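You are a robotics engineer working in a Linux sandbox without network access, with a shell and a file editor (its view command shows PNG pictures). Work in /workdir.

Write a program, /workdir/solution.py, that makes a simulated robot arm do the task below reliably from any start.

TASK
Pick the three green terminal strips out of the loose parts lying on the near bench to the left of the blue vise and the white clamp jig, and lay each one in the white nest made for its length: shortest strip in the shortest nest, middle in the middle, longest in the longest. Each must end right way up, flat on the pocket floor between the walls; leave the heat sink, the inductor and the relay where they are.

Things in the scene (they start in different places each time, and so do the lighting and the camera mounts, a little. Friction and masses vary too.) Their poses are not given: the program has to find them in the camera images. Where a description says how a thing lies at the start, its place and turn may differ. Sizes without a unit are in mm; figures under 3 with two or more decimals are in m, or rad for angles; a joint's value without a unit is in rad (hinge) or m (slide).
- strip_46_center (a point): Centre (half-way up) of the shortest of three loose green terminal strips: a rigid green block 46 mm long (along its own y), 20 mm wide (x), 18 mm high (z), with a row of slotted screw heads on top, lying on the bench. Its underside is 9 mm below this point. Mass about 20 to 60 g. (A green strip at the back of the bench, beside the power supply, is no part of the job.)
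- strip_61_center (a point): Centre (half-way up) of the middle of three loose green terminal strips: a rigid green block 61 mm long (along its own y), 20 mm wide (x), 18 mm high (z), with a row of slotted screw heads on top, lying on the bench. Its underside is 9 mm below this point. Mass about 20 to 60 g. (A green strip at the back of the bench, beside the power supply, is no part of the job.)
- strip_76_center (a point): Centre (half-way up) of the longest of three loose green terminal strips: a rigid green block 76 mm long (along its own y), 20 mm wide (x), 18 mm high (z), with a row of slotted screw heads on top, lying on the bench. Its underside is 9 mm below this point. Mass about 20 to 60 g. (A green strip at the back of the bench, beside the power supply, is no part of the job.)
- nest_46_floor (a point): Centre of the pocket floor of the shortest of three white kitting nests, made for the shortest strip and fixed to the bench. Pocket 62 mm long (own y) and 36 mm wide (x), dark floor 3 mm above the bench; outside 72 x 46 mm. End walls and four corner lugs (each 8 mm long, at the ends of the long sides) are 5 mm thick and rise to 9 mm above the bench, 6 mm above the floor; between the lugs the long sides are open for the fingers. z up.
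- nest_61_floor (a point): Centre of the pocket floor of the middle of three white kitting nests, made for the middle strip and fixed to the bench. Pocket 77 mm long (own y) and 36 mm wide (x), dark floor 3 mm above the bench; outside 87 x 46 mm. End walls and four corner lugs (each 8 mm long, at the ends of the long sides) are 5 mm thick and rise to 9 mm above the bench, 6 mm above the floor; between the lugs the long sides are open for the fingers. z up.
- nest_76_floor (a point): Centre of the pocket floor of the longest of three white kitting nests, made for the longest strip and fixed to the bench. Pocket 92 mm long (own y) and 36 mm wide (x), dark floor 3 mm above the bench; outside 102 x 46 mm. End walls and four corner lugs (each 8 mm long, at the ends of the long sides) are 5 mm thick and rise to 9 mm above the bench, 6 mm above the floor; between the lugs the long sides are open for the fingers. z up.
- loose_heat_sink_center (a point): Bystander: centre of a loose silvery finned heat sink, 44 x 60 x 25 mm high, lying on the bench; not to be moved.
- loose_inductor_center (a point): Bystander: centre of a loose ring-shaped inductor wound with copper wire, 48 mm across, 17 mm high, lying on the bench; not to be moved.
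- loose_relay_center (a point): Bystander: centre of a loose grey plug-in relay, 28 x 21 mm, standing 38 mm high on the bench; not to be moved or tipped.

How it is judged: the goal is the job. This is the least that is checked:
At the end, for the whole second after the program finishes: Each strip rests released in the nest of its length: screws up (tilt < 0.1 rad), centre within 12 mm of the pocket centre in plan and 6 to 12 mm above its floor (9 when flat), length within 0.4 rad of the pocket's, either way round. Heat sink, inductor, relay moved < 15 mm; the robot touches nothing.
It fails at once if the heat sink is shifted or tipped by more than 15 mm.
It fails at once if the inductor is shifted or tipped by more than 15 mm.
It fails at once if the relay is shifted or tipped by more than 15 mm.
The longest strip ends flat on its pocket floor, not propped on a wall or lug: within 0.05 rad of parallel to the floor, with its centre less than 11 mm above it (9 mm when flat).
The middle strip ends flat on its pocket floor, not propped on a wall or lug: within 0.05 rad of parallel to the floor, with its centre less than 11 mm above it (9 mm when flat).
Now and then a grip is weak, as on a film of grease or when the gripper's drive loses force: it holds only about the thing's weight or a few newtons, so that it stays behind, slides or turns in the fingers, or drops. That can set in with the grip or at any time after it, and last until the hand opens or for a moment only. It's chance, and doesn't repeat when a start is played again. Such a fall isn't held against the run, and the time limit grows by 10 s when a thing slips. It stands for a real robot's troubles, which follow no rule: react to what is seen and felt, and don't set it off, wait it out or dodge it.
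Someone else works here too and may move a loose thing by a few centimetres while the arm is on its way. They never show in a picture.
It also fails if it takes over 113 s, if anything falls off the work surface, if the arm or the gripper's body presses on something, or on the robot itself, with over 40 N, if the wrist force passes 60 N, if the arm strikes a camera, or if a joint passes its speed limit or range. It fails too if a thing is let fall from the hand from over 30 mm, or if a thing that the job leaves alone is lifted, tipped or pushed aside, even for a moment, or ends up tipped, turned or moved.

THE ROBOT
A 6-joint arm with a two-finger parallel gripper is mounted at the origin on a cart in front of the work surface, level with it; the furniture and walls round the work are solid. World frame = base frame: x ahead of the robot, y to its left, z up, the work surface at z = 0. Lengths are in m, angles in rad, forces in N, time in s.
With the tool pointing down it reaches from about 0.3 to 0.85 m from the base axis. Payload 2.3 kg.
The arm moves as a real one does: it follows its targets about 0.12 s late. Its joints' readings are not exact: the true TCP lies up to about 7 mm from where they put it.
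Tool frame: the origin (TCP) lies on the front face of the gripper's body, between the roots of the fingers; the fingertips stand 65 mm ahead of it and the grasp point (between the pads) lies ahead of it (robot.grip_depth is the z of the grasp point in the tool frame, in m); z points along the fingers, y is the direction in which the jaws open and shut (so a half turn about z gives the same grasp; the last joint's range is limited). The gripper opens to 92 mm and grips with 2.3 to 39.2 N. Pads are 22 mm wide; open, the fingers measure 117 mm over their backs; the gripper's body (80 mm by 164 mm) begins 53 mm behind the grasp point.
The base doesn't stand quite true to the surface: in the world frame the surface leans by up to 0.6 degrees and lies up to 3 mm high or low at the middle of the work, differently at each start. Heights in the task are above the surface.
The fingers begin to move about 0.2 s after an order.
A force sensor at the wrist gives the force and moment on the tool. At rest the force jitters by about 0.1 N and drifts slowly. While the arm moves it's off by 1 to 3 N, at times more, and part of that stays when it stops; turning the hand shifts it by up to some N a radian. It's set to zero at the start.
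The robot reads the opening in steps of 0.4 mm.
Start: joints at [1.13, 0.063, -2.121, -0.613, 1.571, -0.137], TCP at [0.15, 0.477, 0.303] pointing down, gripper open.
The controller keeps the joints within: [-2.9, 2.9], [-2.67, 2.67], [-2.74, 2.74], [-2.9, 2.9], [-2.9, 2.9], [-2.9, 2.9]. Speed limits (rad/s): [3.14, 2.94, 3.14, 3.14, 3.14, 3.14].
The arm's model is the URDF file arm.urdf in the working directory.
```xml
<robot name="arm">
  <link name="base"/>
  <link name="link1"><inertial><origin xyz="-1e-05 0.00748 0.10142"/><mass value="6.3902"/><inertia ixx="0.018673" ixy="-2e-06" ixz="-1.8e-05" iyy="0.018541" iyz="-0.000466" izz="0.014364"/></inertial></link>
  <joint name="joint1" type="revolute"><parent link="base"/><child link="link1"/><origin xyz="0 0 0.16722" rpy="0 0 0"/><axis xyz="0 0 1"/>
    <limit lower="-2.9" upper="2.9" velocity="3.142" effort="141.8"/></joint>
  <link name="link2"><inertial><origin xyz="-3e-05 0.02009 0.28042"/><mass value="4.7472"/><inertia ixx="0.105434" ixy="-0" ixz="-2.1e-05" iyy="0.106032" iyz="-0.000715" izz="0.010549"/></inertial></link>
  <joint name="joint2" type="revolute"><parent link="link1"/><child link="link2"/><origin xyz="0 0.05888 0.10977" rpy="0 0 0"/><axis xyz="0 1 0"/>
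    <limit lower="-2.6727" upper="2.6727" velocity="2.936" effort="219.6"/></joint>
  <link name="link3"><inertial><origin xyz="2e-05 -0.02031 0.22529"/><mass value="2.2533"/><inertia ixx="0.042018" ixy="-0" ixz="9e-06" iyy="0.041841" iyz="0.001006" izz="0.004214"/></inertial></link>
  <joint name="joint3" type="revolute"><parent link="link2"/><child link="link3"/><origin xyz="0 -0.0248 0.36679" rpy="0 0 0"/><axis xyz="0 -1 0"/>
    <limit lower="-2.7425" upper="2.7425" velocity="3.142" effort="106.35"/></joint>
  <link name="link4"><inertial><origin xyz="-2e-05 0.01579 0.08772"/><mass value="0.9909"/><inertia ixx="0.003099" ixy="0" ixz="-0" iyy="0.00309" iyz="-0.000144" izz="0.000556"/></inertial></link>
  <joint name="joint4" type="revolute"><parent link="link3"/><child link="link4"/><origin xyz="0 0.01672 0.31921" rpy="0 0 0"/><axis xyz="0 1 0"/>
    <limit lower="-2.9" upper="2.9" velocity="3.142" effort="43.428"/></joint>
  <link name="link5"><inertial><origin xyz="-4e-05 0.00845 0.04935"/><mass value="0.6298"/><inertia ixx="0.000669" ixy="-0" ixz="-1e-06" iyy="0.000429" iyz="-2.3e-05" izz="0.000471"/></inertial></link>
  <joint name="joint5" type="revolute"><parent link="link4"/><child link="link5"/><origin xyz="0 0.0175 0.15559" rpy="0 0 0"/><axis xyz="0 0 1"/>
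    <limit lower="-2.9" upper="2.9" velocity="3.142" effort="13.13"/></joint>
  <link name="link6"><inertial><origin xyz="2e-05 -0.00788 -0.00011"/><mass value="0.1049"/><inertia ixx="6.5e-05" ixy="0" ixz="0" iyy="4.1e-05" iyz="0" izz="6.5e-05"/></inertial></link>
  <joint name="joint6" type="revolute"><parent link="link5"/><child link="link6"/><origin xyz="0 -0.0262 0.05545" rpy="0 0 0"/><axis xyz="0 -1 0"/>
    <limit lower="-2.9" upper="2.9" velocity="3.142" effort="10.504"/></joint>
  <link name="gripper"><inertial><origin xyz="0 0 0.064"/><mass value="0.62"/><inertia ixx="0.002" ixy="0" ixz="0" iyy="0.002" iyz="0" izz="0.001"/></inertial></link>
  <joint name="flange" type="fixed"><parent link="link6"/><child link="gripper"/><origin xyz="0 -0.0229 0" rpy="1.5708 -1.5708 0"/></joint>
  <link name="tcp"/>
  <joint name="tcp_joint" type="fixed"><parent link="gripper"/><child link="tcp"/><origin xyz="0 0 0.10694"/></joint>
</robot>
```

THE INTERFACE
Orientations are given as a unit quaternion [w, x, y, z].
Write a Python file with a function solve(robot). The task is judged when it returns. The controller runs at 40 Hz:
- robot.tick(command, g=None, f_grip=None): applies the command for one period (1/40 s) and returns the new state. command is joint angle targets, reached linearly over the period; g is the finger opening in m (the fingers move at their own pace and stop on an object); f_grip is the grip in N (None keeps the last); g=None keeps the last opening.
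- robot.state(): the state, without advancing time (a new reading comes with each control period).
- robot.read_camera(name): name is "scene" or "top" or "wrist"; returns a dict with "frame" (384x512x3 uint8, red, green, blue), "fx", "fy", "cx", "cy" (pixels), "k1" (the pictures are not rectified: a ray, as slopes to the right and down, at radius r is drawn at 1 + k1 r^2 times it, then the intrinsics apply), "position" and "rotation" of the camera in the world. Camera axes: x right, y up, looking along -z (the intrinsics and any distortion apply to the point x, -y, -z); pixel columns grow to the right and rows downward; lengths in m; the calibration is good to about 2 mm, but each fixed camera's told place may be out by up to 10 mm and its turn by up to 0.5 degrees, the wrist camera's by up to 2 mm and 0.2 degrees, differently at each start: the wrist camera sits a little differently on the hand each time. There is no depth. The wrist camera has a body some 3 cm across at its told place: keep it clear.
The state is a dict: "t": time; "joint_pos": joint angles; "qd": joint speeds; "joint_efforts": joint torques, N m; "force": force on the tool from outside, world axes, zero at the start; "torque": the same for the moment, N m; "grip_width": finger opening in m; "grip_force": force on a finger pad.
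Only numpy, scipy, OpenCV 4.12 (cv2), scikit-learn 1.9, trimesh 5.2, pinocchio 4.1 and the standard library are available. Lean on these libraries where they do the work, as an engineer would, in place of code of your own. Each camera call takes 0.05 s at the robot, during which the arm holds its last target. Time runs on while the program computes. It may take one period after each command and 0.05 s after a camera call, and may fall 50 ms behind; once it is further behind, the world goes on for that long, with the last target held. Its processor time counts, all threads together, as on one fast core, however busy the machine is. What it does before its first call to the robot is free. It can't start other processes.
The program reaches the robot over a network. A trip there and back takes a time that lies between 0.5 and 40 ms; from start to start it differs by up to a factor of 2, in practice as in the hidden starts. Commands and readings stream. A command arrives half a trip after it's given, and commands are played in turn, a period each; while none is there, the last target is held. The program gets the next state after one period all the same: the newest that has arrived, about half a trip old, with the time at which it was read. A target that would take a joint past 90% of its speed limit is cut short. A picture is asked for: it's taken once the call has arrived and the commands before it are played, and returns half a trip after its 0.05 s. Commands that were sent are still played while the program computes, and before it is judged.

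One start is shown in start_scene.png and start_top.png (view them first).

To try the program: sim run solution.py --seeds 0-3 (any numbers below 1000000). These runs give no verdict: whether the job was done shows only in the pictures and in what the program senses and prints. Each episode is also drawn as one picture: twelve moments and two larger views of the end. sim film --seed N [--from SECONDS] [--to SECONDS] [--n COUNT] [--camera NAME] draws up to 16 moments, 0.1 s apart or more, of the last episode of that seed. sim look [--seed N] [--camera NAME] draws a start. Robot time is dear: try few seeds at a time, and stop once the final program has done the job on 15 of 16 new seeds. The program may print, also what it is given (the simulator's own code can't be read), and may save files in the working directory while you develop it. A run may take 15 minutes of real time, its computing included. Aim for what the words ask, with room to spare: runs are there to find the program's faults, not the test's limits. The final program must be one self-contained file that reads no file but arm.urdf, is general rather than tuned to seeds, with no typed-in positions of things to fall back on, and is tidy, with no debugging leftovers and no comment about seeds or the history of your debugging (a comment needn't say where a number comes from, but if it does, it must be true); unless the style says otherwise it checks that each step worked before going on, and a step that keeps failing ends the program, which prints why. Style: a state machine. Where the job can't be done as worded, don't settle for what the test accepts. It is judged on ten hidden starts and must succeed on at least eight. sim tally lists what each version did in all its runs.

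View /workdir/start_scene.png

View /workdir/start_top.png

```bash
cd /workdir; ls -la; sim --help; sim run --help; sim look --help; sim film --help; nproc; cat arm.urdf | tail -8
```

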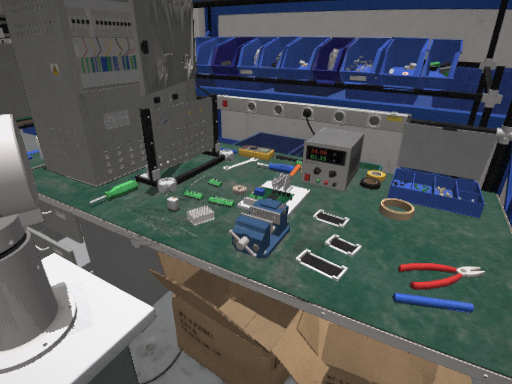

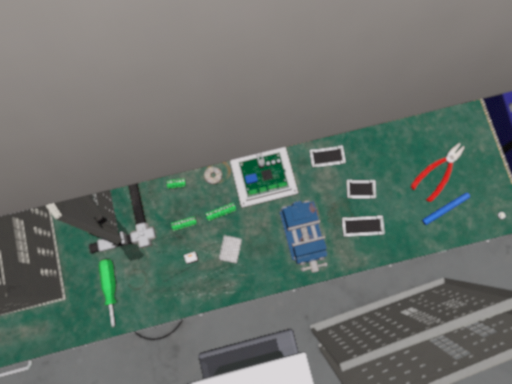

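```text
total 544
drwxr-xr-x  3 agent agent   4096 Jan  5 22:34 .
drwxr-xr-x 23 root  root    4096 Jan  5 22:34 ..
-rw-r--r--  1 agent agent   3055 Jan  1  1970 arm.urdf
drwxr-xr-x  2 agent agent   4096 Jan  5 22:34 pics
-rw-r--r--  1 agent agent 321054 Jan  1  1970 start_scene.png
-rw-r--r--  1 agent agent 215183 Jan  1  1970 start_top.png
usage: sim [-h] {run,look,film,tally} ...

positional arguments:
  {run,look,film,tally}

options:
  -h, --help            show this help message and exit
usage: sim run [-h] [--seeds SEEDS] [--film] program

positional arguments:
  program

options:
  -h, --help     show this help message and exit
  --seeds SEEDS
  --film
usage: sim look [-h] [--seed SEED] [--camera CAMERA]

options:
  -h, --help       show this help message and exit
  --seed SEED
  --camera CAMERA
usage: sim film [-h] [--seed SEED] [--from START] [--to STOP] [--n N]
                [--camera CAMERA]

options:
  -h, --help       show this help message and exit
  --seed SEED
  --from START
  --to STOP
  --n N
  --camera CAMERA
4
  <link name="link6"><inertial><origin xyz="2e-05 -0.00788 -0.00011"/><mass value="0.1049"/><inertia ixx="6.5e-05" ixy="0" ixz="0" iyy="4.1e-05" iyz="0" izz="6.5e-05"/></inertial></link>
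  <joint name="joint6" type="revolute"><parent link="link5"/><child link="link6"/><origin xyz="0 -0.0262 0.05545" rpy="0 0 0"/><axis xyz="0 -1 0"/>
    <limit lower="-2.9" upper="2.9" velocity="3.142" effort="10.504"/></joint>
  <link name="gripper"><inertial><origin xyz="0 0 0.064"/><mass value="0.62"/><inertia ixx="0.002" ixy="0" ixz="0" iyy="0.002" iyz="0" izz="0.001"/></inertial></link>
  <joint name="flange" type="fixed"><parent link="link6"/><child link="gripper"/><origin xyz="0 -0.0229 0" rpy="1.5708 -1.5708 0"/></joint>
  <link name="tcp"/>
  <joint name="tcp_joint" type="fixed"><parent link="gripper"/><child link="tcp"/><origin xyz="0 0 0.10694"/></joint>
</robot>
```

```bash
cd /workdir; for s in 1 2 3 4 5 6; do sim look --seed $s --camera top; done; sim look --seed 1 --camera wrist; sim look --seed 1 --camera scene; sim look --seed 1; ls pics
```

```text
picture: /workdir/pics/look_1.png
picture: /workdir/pics/look_2.png
picture: /workdir/pics/look_3.png
picture: /workdir/pics/look_4.png
picture: /workdir/pics/look_5.png
picture: /workdir/pics/look_6.png
picture: /workdir/pics/look_7.png
picture: /workdir/pics/look_8.png
picture: /workdir/pics/look_9.png
look_1.png
look_2.png
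look_3.png
look_4.png
look_5.png
look_6.png
look_7.png
look_8.png
look_9.png
```

```bash
cd /workdir; python -c "
import cv2,numpy as np
im=[cv2.imread(f'pics/look_{i}.png') for i in range(1,10)]
print([i.shape for i in im])
im=[cv2.resize(i,(640,480),interpolation=cv2.INTER_CUBIC) for i in im]
cv2.imwrite('m.png',np.vstack([np.hstack(im[i:i+3]) for i in (0,3,6)]))
cv2.imwrite('m2.png',cv2.resize(cv2.imread('start_scene.png'),None,fx=3,fy=3,interpolation=cv2.INTER_CUBIC))
"
```

View /workdir/m.png

View /workdir/m2.png

```text
[(384, 512, 3), (384, 512, 3), (384, 512, 3), (384, 512, 3), (384, 512, 3), (384, 512, 3), (384, 512, 3), (384, 512, 3), (384, 512, 3)]
```

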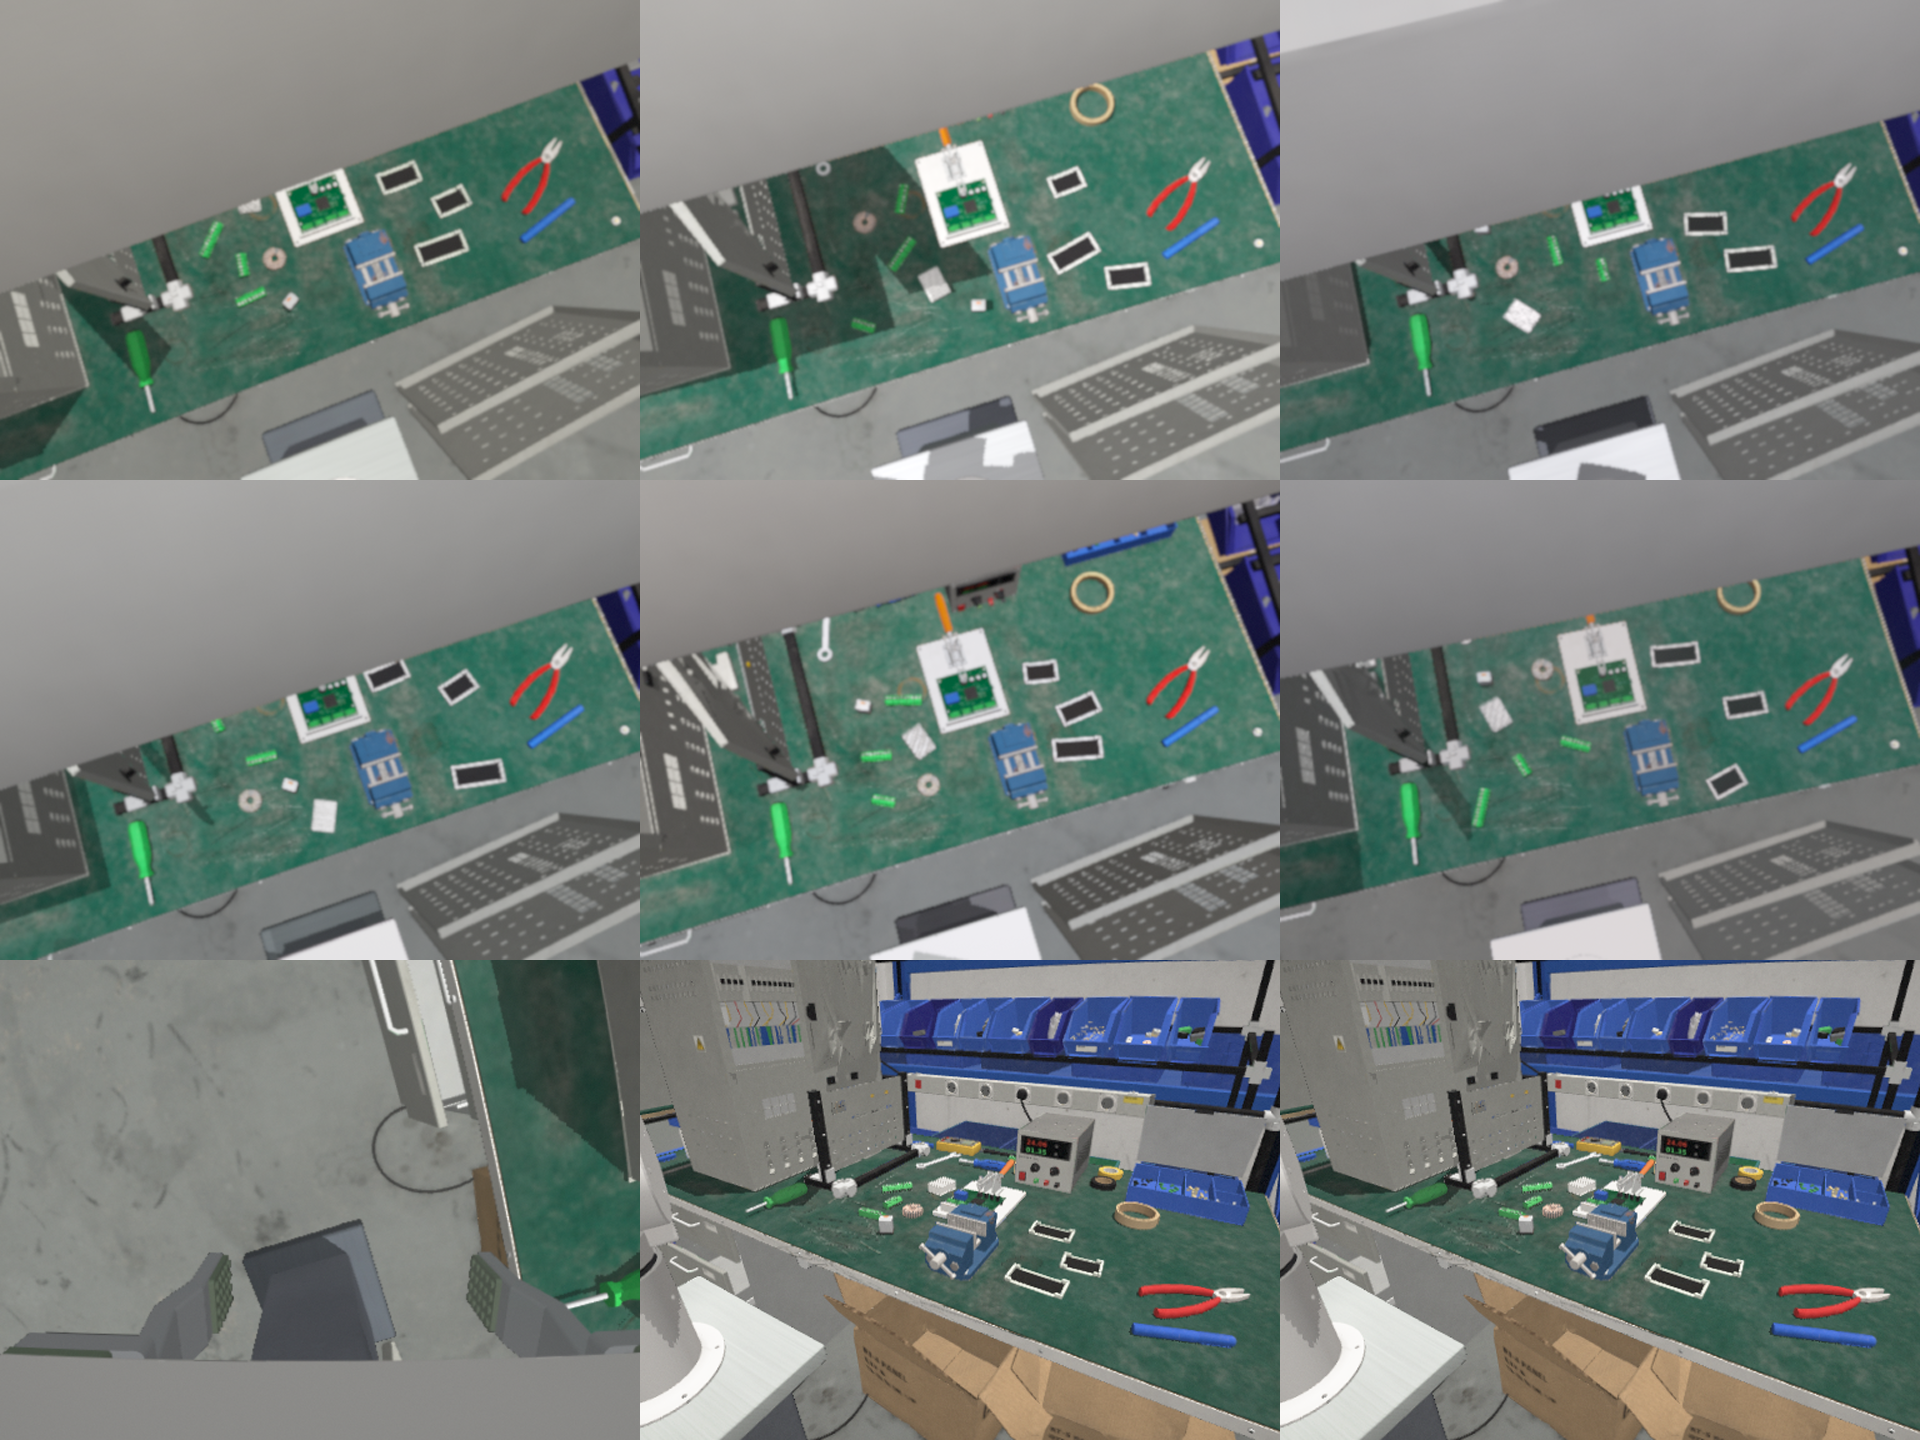

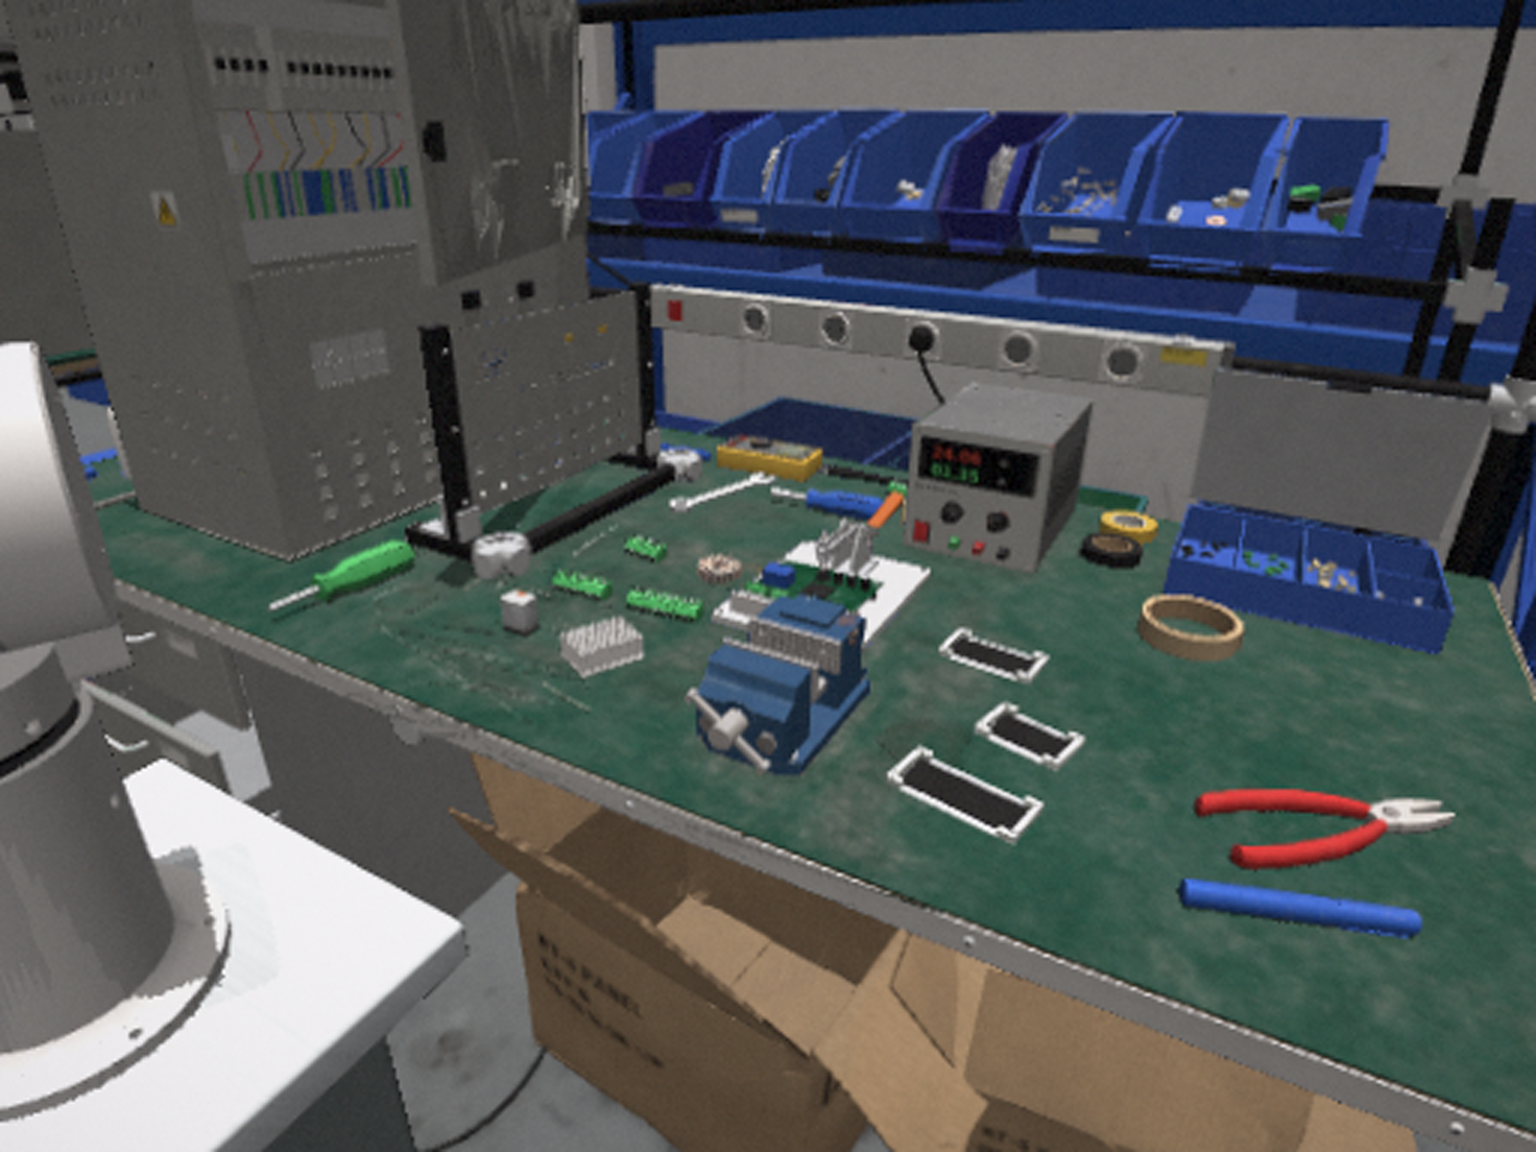

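```bash
cd /workdir; mkdir -p d; cat > probe.py <<'E'
import numpy as np, pickle, time
def solve(robot):
    np.set_printoptions(precision=4,suppress=True)
    print(robot.grip_depth, [a for a in dir(robot) if not a.startswith('_')])
    s=robot.state(); print(s)
    o={'s':s}
    for n in ('scene','top','wrist'):
        c=robot.read_camera(n); o[n]=c
        print(n,{k:v for k,v in c.items() if k!='frame'})
    pickle.dump(o,open('d/probe.pkl','wb'))
E
sim run probe.py --seeds 5; ls d pics
```

```text
seed 5: ran (1.47 s)
  peaks (forces smoothed over 0.04 s; joint_speed as a share of its limit): {'wrist_N': 0.01, 'joint_speed': 0.0}
  printed:
    0.0533 ['Unreachable', 'grip_depth', 'read_camera', 'state', 'tick']
    {'t': 0.0, 'joint_pos': array([ 1.13  ,  0.0639, -2.1215, -0.6126,  1.5708, -0.137 ]), 'qd': array([ 0.0008,  0.003 , -0.0018, -0.0023,  0.0011,  0.0002]), 'joint_efforts': array([ -0.0175, -15.906 ,  13.5712,  -3.6822,  -0.0098,   0.002 ]), 'force': array([0., 0., 0.]), 'torque': array([-0.0157, -0.0055, -0.0013]), 'grip_force': 0.0, 'grip_width': 0.091728}
    scene {'fx': 303.54434152679687, 'fy': 303.54434152679687, 'cx': 254.57487872576945, 'cy': 189.17642319233144, 'k1': -0.04549047247652033, 'position': array([-0.0986, -0.5075,  0.4076]), 'rotation': array([ 0.717 ,  0.4715, -0.2728, -0.435 ])}
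    top {'fx': 520.4041170113934, 'fy': 520.4041170113934, 'cx': 257.3039057962007, 'cy': 182.37100915455625, 'k1': 0.06204121652215063, 'position': array([ 0.2667, -0.0787,  1.3492]), 'rotation': array([-0.5925, -0.0724,  0.0877,  0.7975])}
    wrist {'fx': 339.270734672639, 'fy': 339.270734672639, 'cx': 254.00880565554564, 'cy': 193.68045111933174, 'k1': -0.07879675145501276, 'position': array([0.1573, 0.5472, 0.3896]), 'rotation': array([ 0.9798, -0.1307,  0.0203, -0.15  ])}
1 run
d:
probe.pkl

pics:
look_1.png
look_2.png
look_3.png
look_4.png
look_5.png
look_6.png
look_7.png
look_8.png
look_9.png
```

```bash
cd /workdir; cat > an.py <<'E'
import numpy as np, pickle, cv2, pinocchio as pin
from scipy.spatial.transform import Rotation as Ro
np.set_printoptions(precision=4,suppress=True)
o=pickle.load(open('d/probe.pkl','rb'))
m=pin.buildModelFromUrdf('arm.urdf');d=m.createData();f=m.getFrameId('tcp')
pin.framesForwardKinematics(m,d,o['s']['joint_pos']);T=d.oMf[f];print(T)
for i in range(1,7): print(d.oMi[i].translation)
def R(c): return Ro.from_quat(c['rotation'],scalar_first=True).as_matrix()@np.diag([1,-1,-1])
c=o['wrist'];print(T.rotation.T@(c['position']-T.translation));print(T.rotation.T@R(c))
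def proj(c,P):
    p=(P-c['position'])@R(c);x=p[...,:2]/p[...,2:];x=x*(1+c['k1']*(x**2).sum(-1,keepdims=True));return x*c['fx']+[c['cx'],c['cy']]
xs=np.arange(1.0,0.1,-.001);ys=np.arange(.6,-.6,-.001)
X,Y=np.meshgrid(xs,ys,indexing='ij');P=np.stack([X,Y,0*X],-1)
out=[]
for n in('top','scene'):
    u=proj(o[n],P).astype('f4');im=cv2.remap(o[n]['frame'][...,::-1].copy(),u,None,cv2.INTER_CUBIC)
    for i in range(0,900,100): cv2.line(im,(0,i),(1200,i),(0,255,255),1);cv2.putText(im,'%.1f'%xs[i],(0,i+14),0,.5,(0,255,255))
    for i in range(0,1200,100): cv2.line(im,(i,0),(i,900),(0,255,255),1);cv2.putText(im,'%.1f'%ys[i],(i,890),0,.5,(0,255,255))
    out.append(im)
cv2.imwrite('m.png',np.vstack(out))
cv2.imwrite('m2.png',cv2.resize(o['scene']['frame'][...,::-1],None,fx=3,fy=3,interpolation=cv2.INTER_CUBIC))
E
python an.py
```

View /workdir/m.png

View /workdir/m2.png

```text
  R =
    0.299142     0.954208 -0.000901547
    0.954206    -0.299144  -0.00188559
 -0.00206893 -0.000296203    -0.999998
  p = 0.149393 0.476762 0.302468

[0.     0.     0.1672]
[-0.0533  0.0251  0.277 ]
[-0.0208  0.0357  0.643 ]
[0.0753 0.2787 0.4589]
[0.1259 0.4269 0.4586]
[0.1495 0.477  0.4323]
[ 0.0694 -0.0135 -0.0873]
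[[-0.0002 -0.9655 -0.2603]
 [ 1.     -0.0001 -0.0003]
 [ 0.0002 -0.2603  0.9655]]
```

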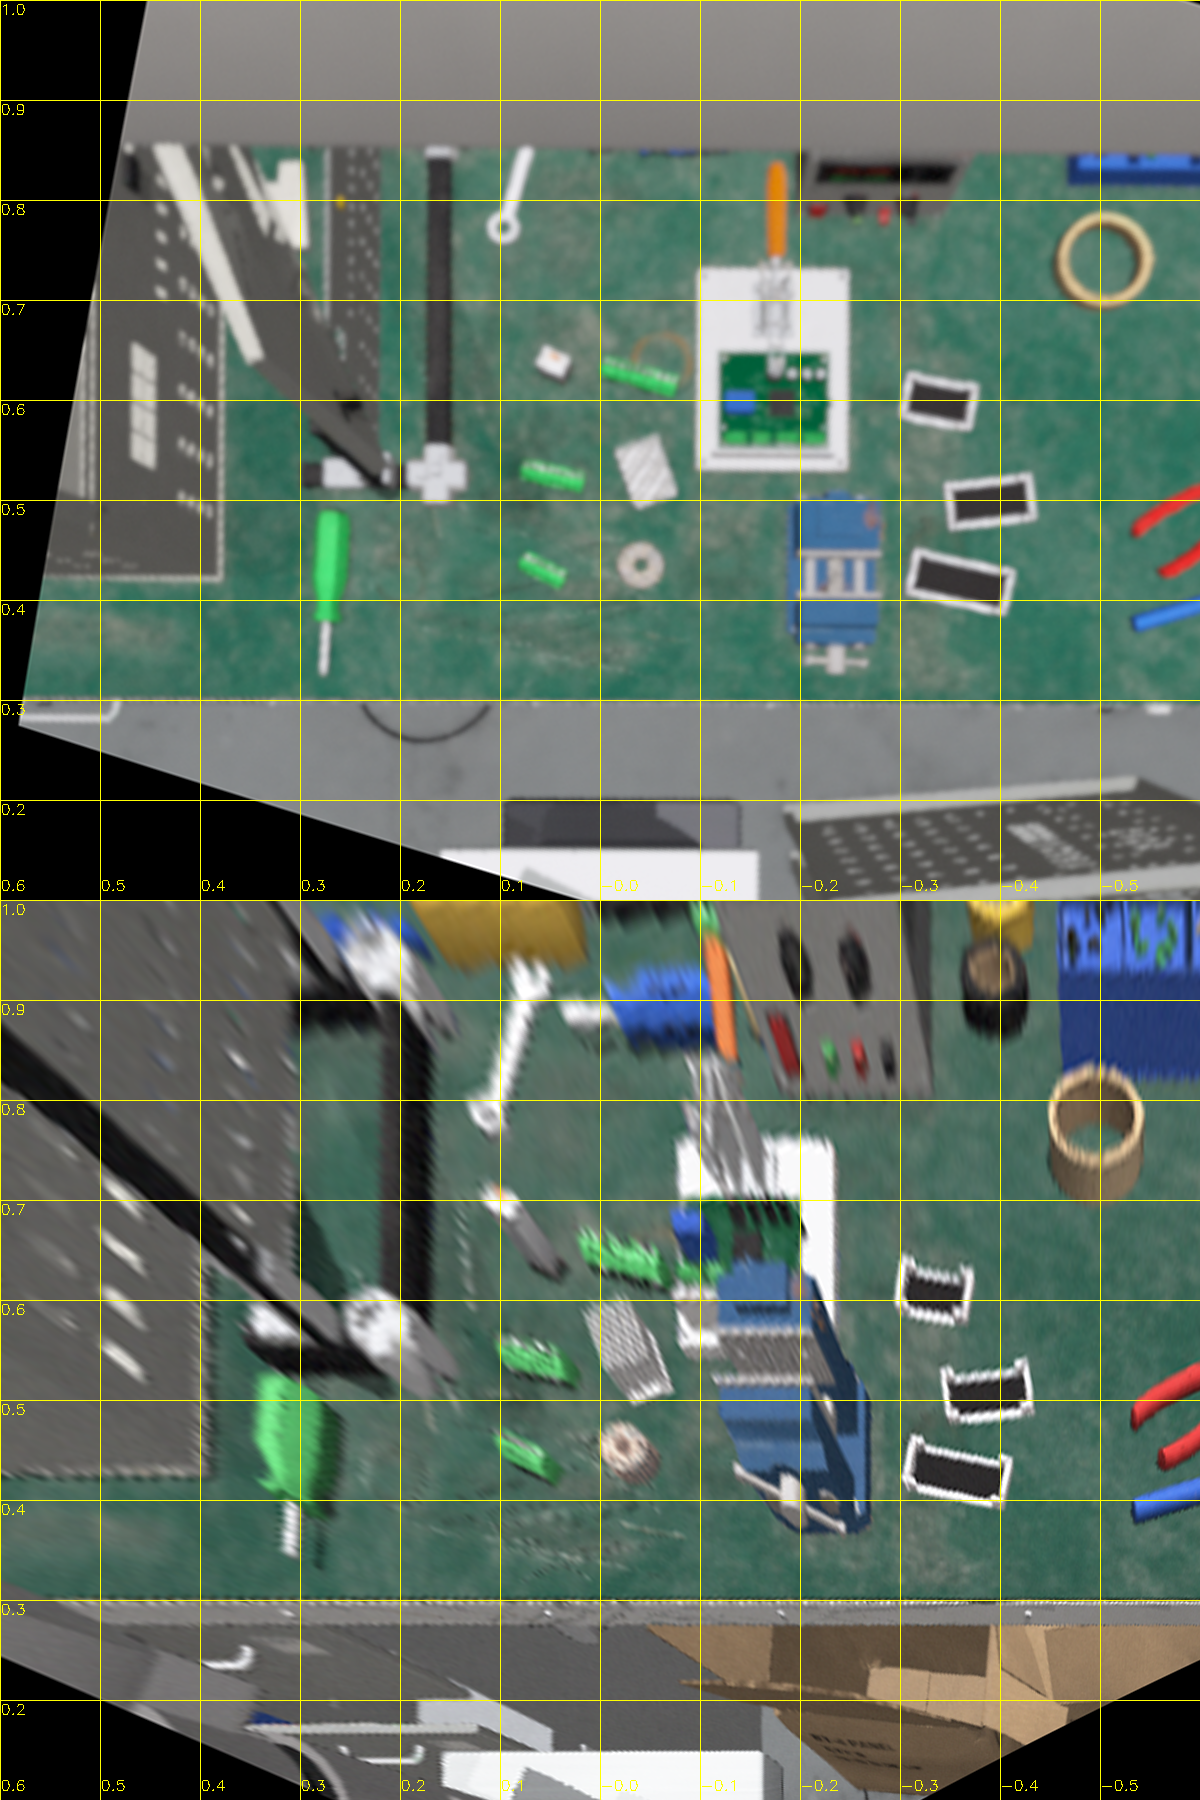

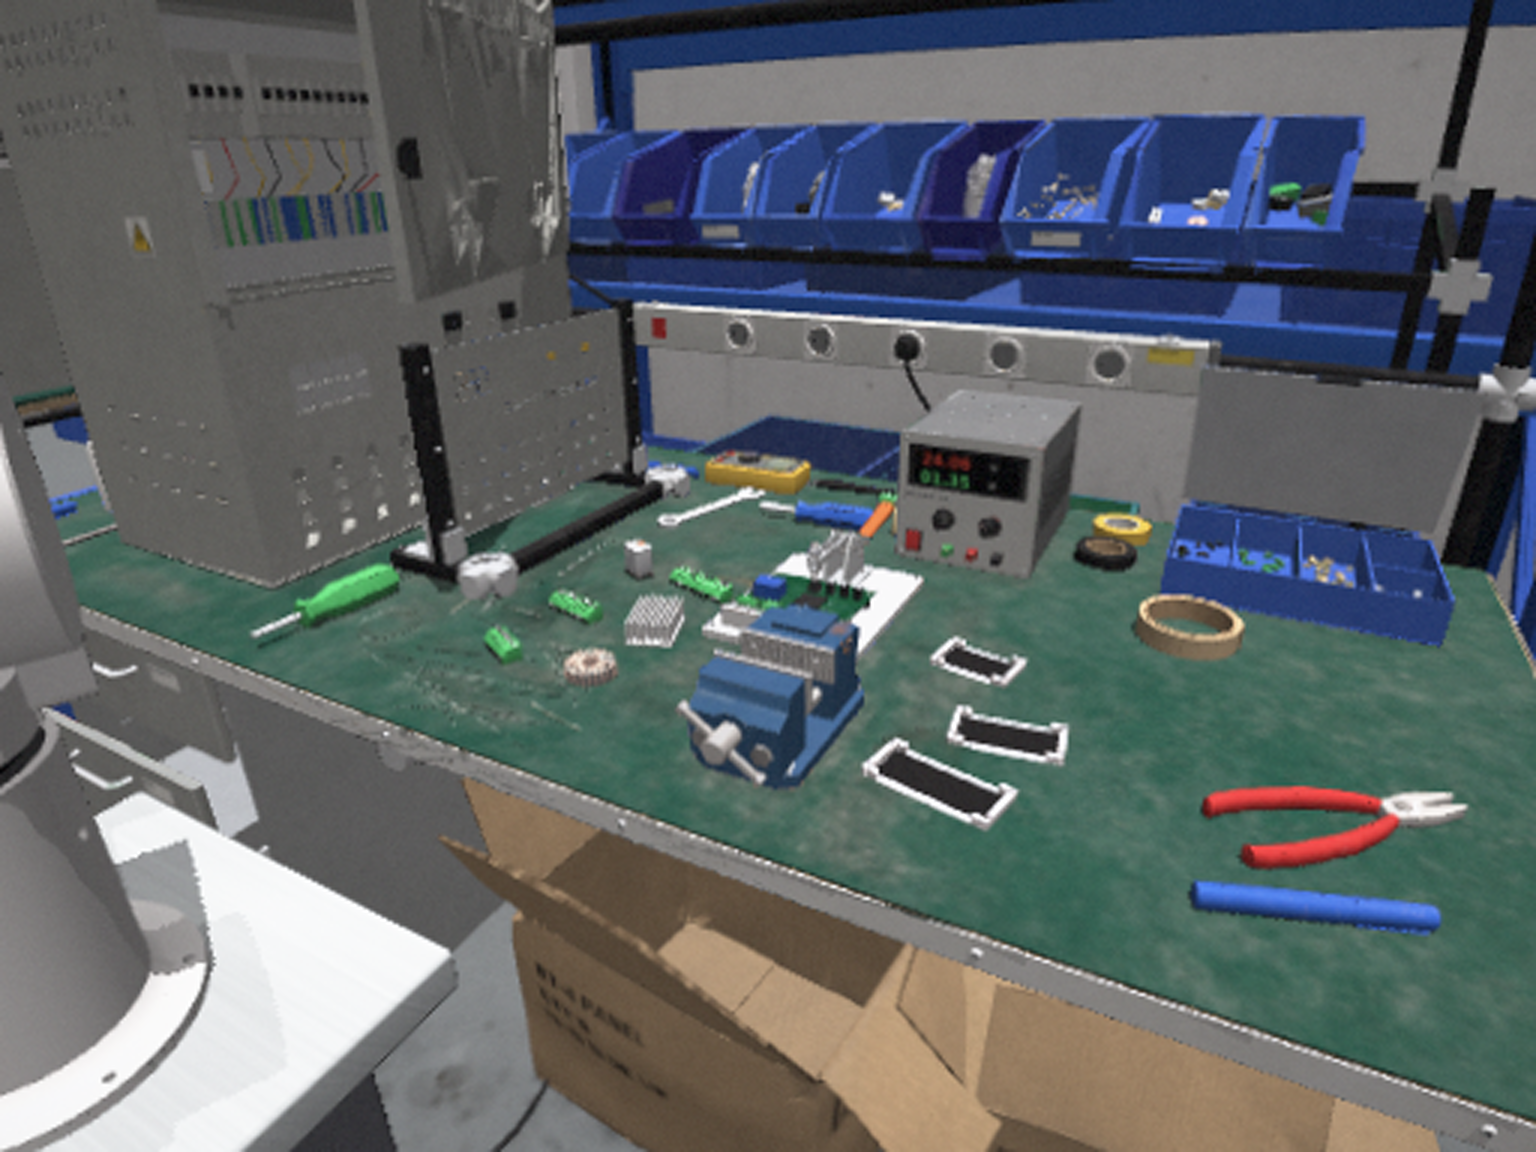

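```bash
cd /workdir; cat >> an.py <<'E'
def ray(c,u):
    x=(np.array(u,float)-[c['cx'],c['cy']])/c['fx'];y=x.copy()
    for _ in range(9): y=x/(1+c['k1']*(y@y))
    v=R(c)@[*y,1];return v/np.linalg.norm(v)
def tri(name,us,xy):
    a=ray(o['scene'],(np.array(us)-1)/3);b=np.array([*xy,0])-o['top']['position'];b/=np.linalg.norm(b)
    t=np.linalg.lstsq(np.c_[a,-b],o['top']['position']-o['scene']['position'],rcond=None)[0]
    print(name,o['scene']['position']+a*t[0],o['top']['position']+b*t[1])
tri('door corner',(410,302),(.51,.21))
tri('door handle',(407,158),(.595,.25))
tri('post top',(412,347),(.58,.28))
tri('vise jaw L',(745,634),(.447,.0-.195))
tri('vise jaw R',(832,655),(.447,-.28))
tri('vise anvil',(845,618),(.5,-.26))
tri('clamp top',(845,532),(.71,-.175))
tri('handle',(890,505),(.835,-.177))
tri('knuckle',(487,565),(.527,.163))
tri('jig corner',(920,577),(.732,-.248))
tri('blue',(770,580),(.598,-.14))
tri('jig bar',(722,606),(.55,-.112))
E
python an.py | tail -12
```

```text
door corner [0.4599 0.1393 0.3083] [0.4544 0.144  0.3083]
door handle [0.4895 0.1494 0.4226] [0.4921 0.147  0.4227]
post top [0.5183 0.2143 0.2551] [0.5208 0.2122 0.2551]
vise jaw L [ 0.4406 -0.1937  0.0749] [ 0.4371 -0.1886  0.074 ]
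vise jaw R [ 0.437  -0.2691  0.077 ] [ 0.4367 -0.2685  0.0769]
vise anvil [ 0.4901 -0.2562  0.0801] [ 0.4864 -0.2494  0.0786]
clamp top [ 0.6879 -0.17    0.0669] [ 0.688  -0.1702  0.067 ]
handle [ 0.8107 -0.1714  0.0556] [ 0.8114 -0.1729  0.056 ]
knuckle [0.5188 0.158  0.0349] [0.5203 0.1567 0.035 ]
jig corner [ 0.7228 -0.2395  0.0166] [ 0.7257 -0.2457  0.0183]
blue [ 0.5861 -0.1381  0.0495] [ 0.5859 -0.1378  0.0494]
jig bar [ 0.5423 -0.1109  0.0358] [ 0.5425 -0.1111  0.0358]
```

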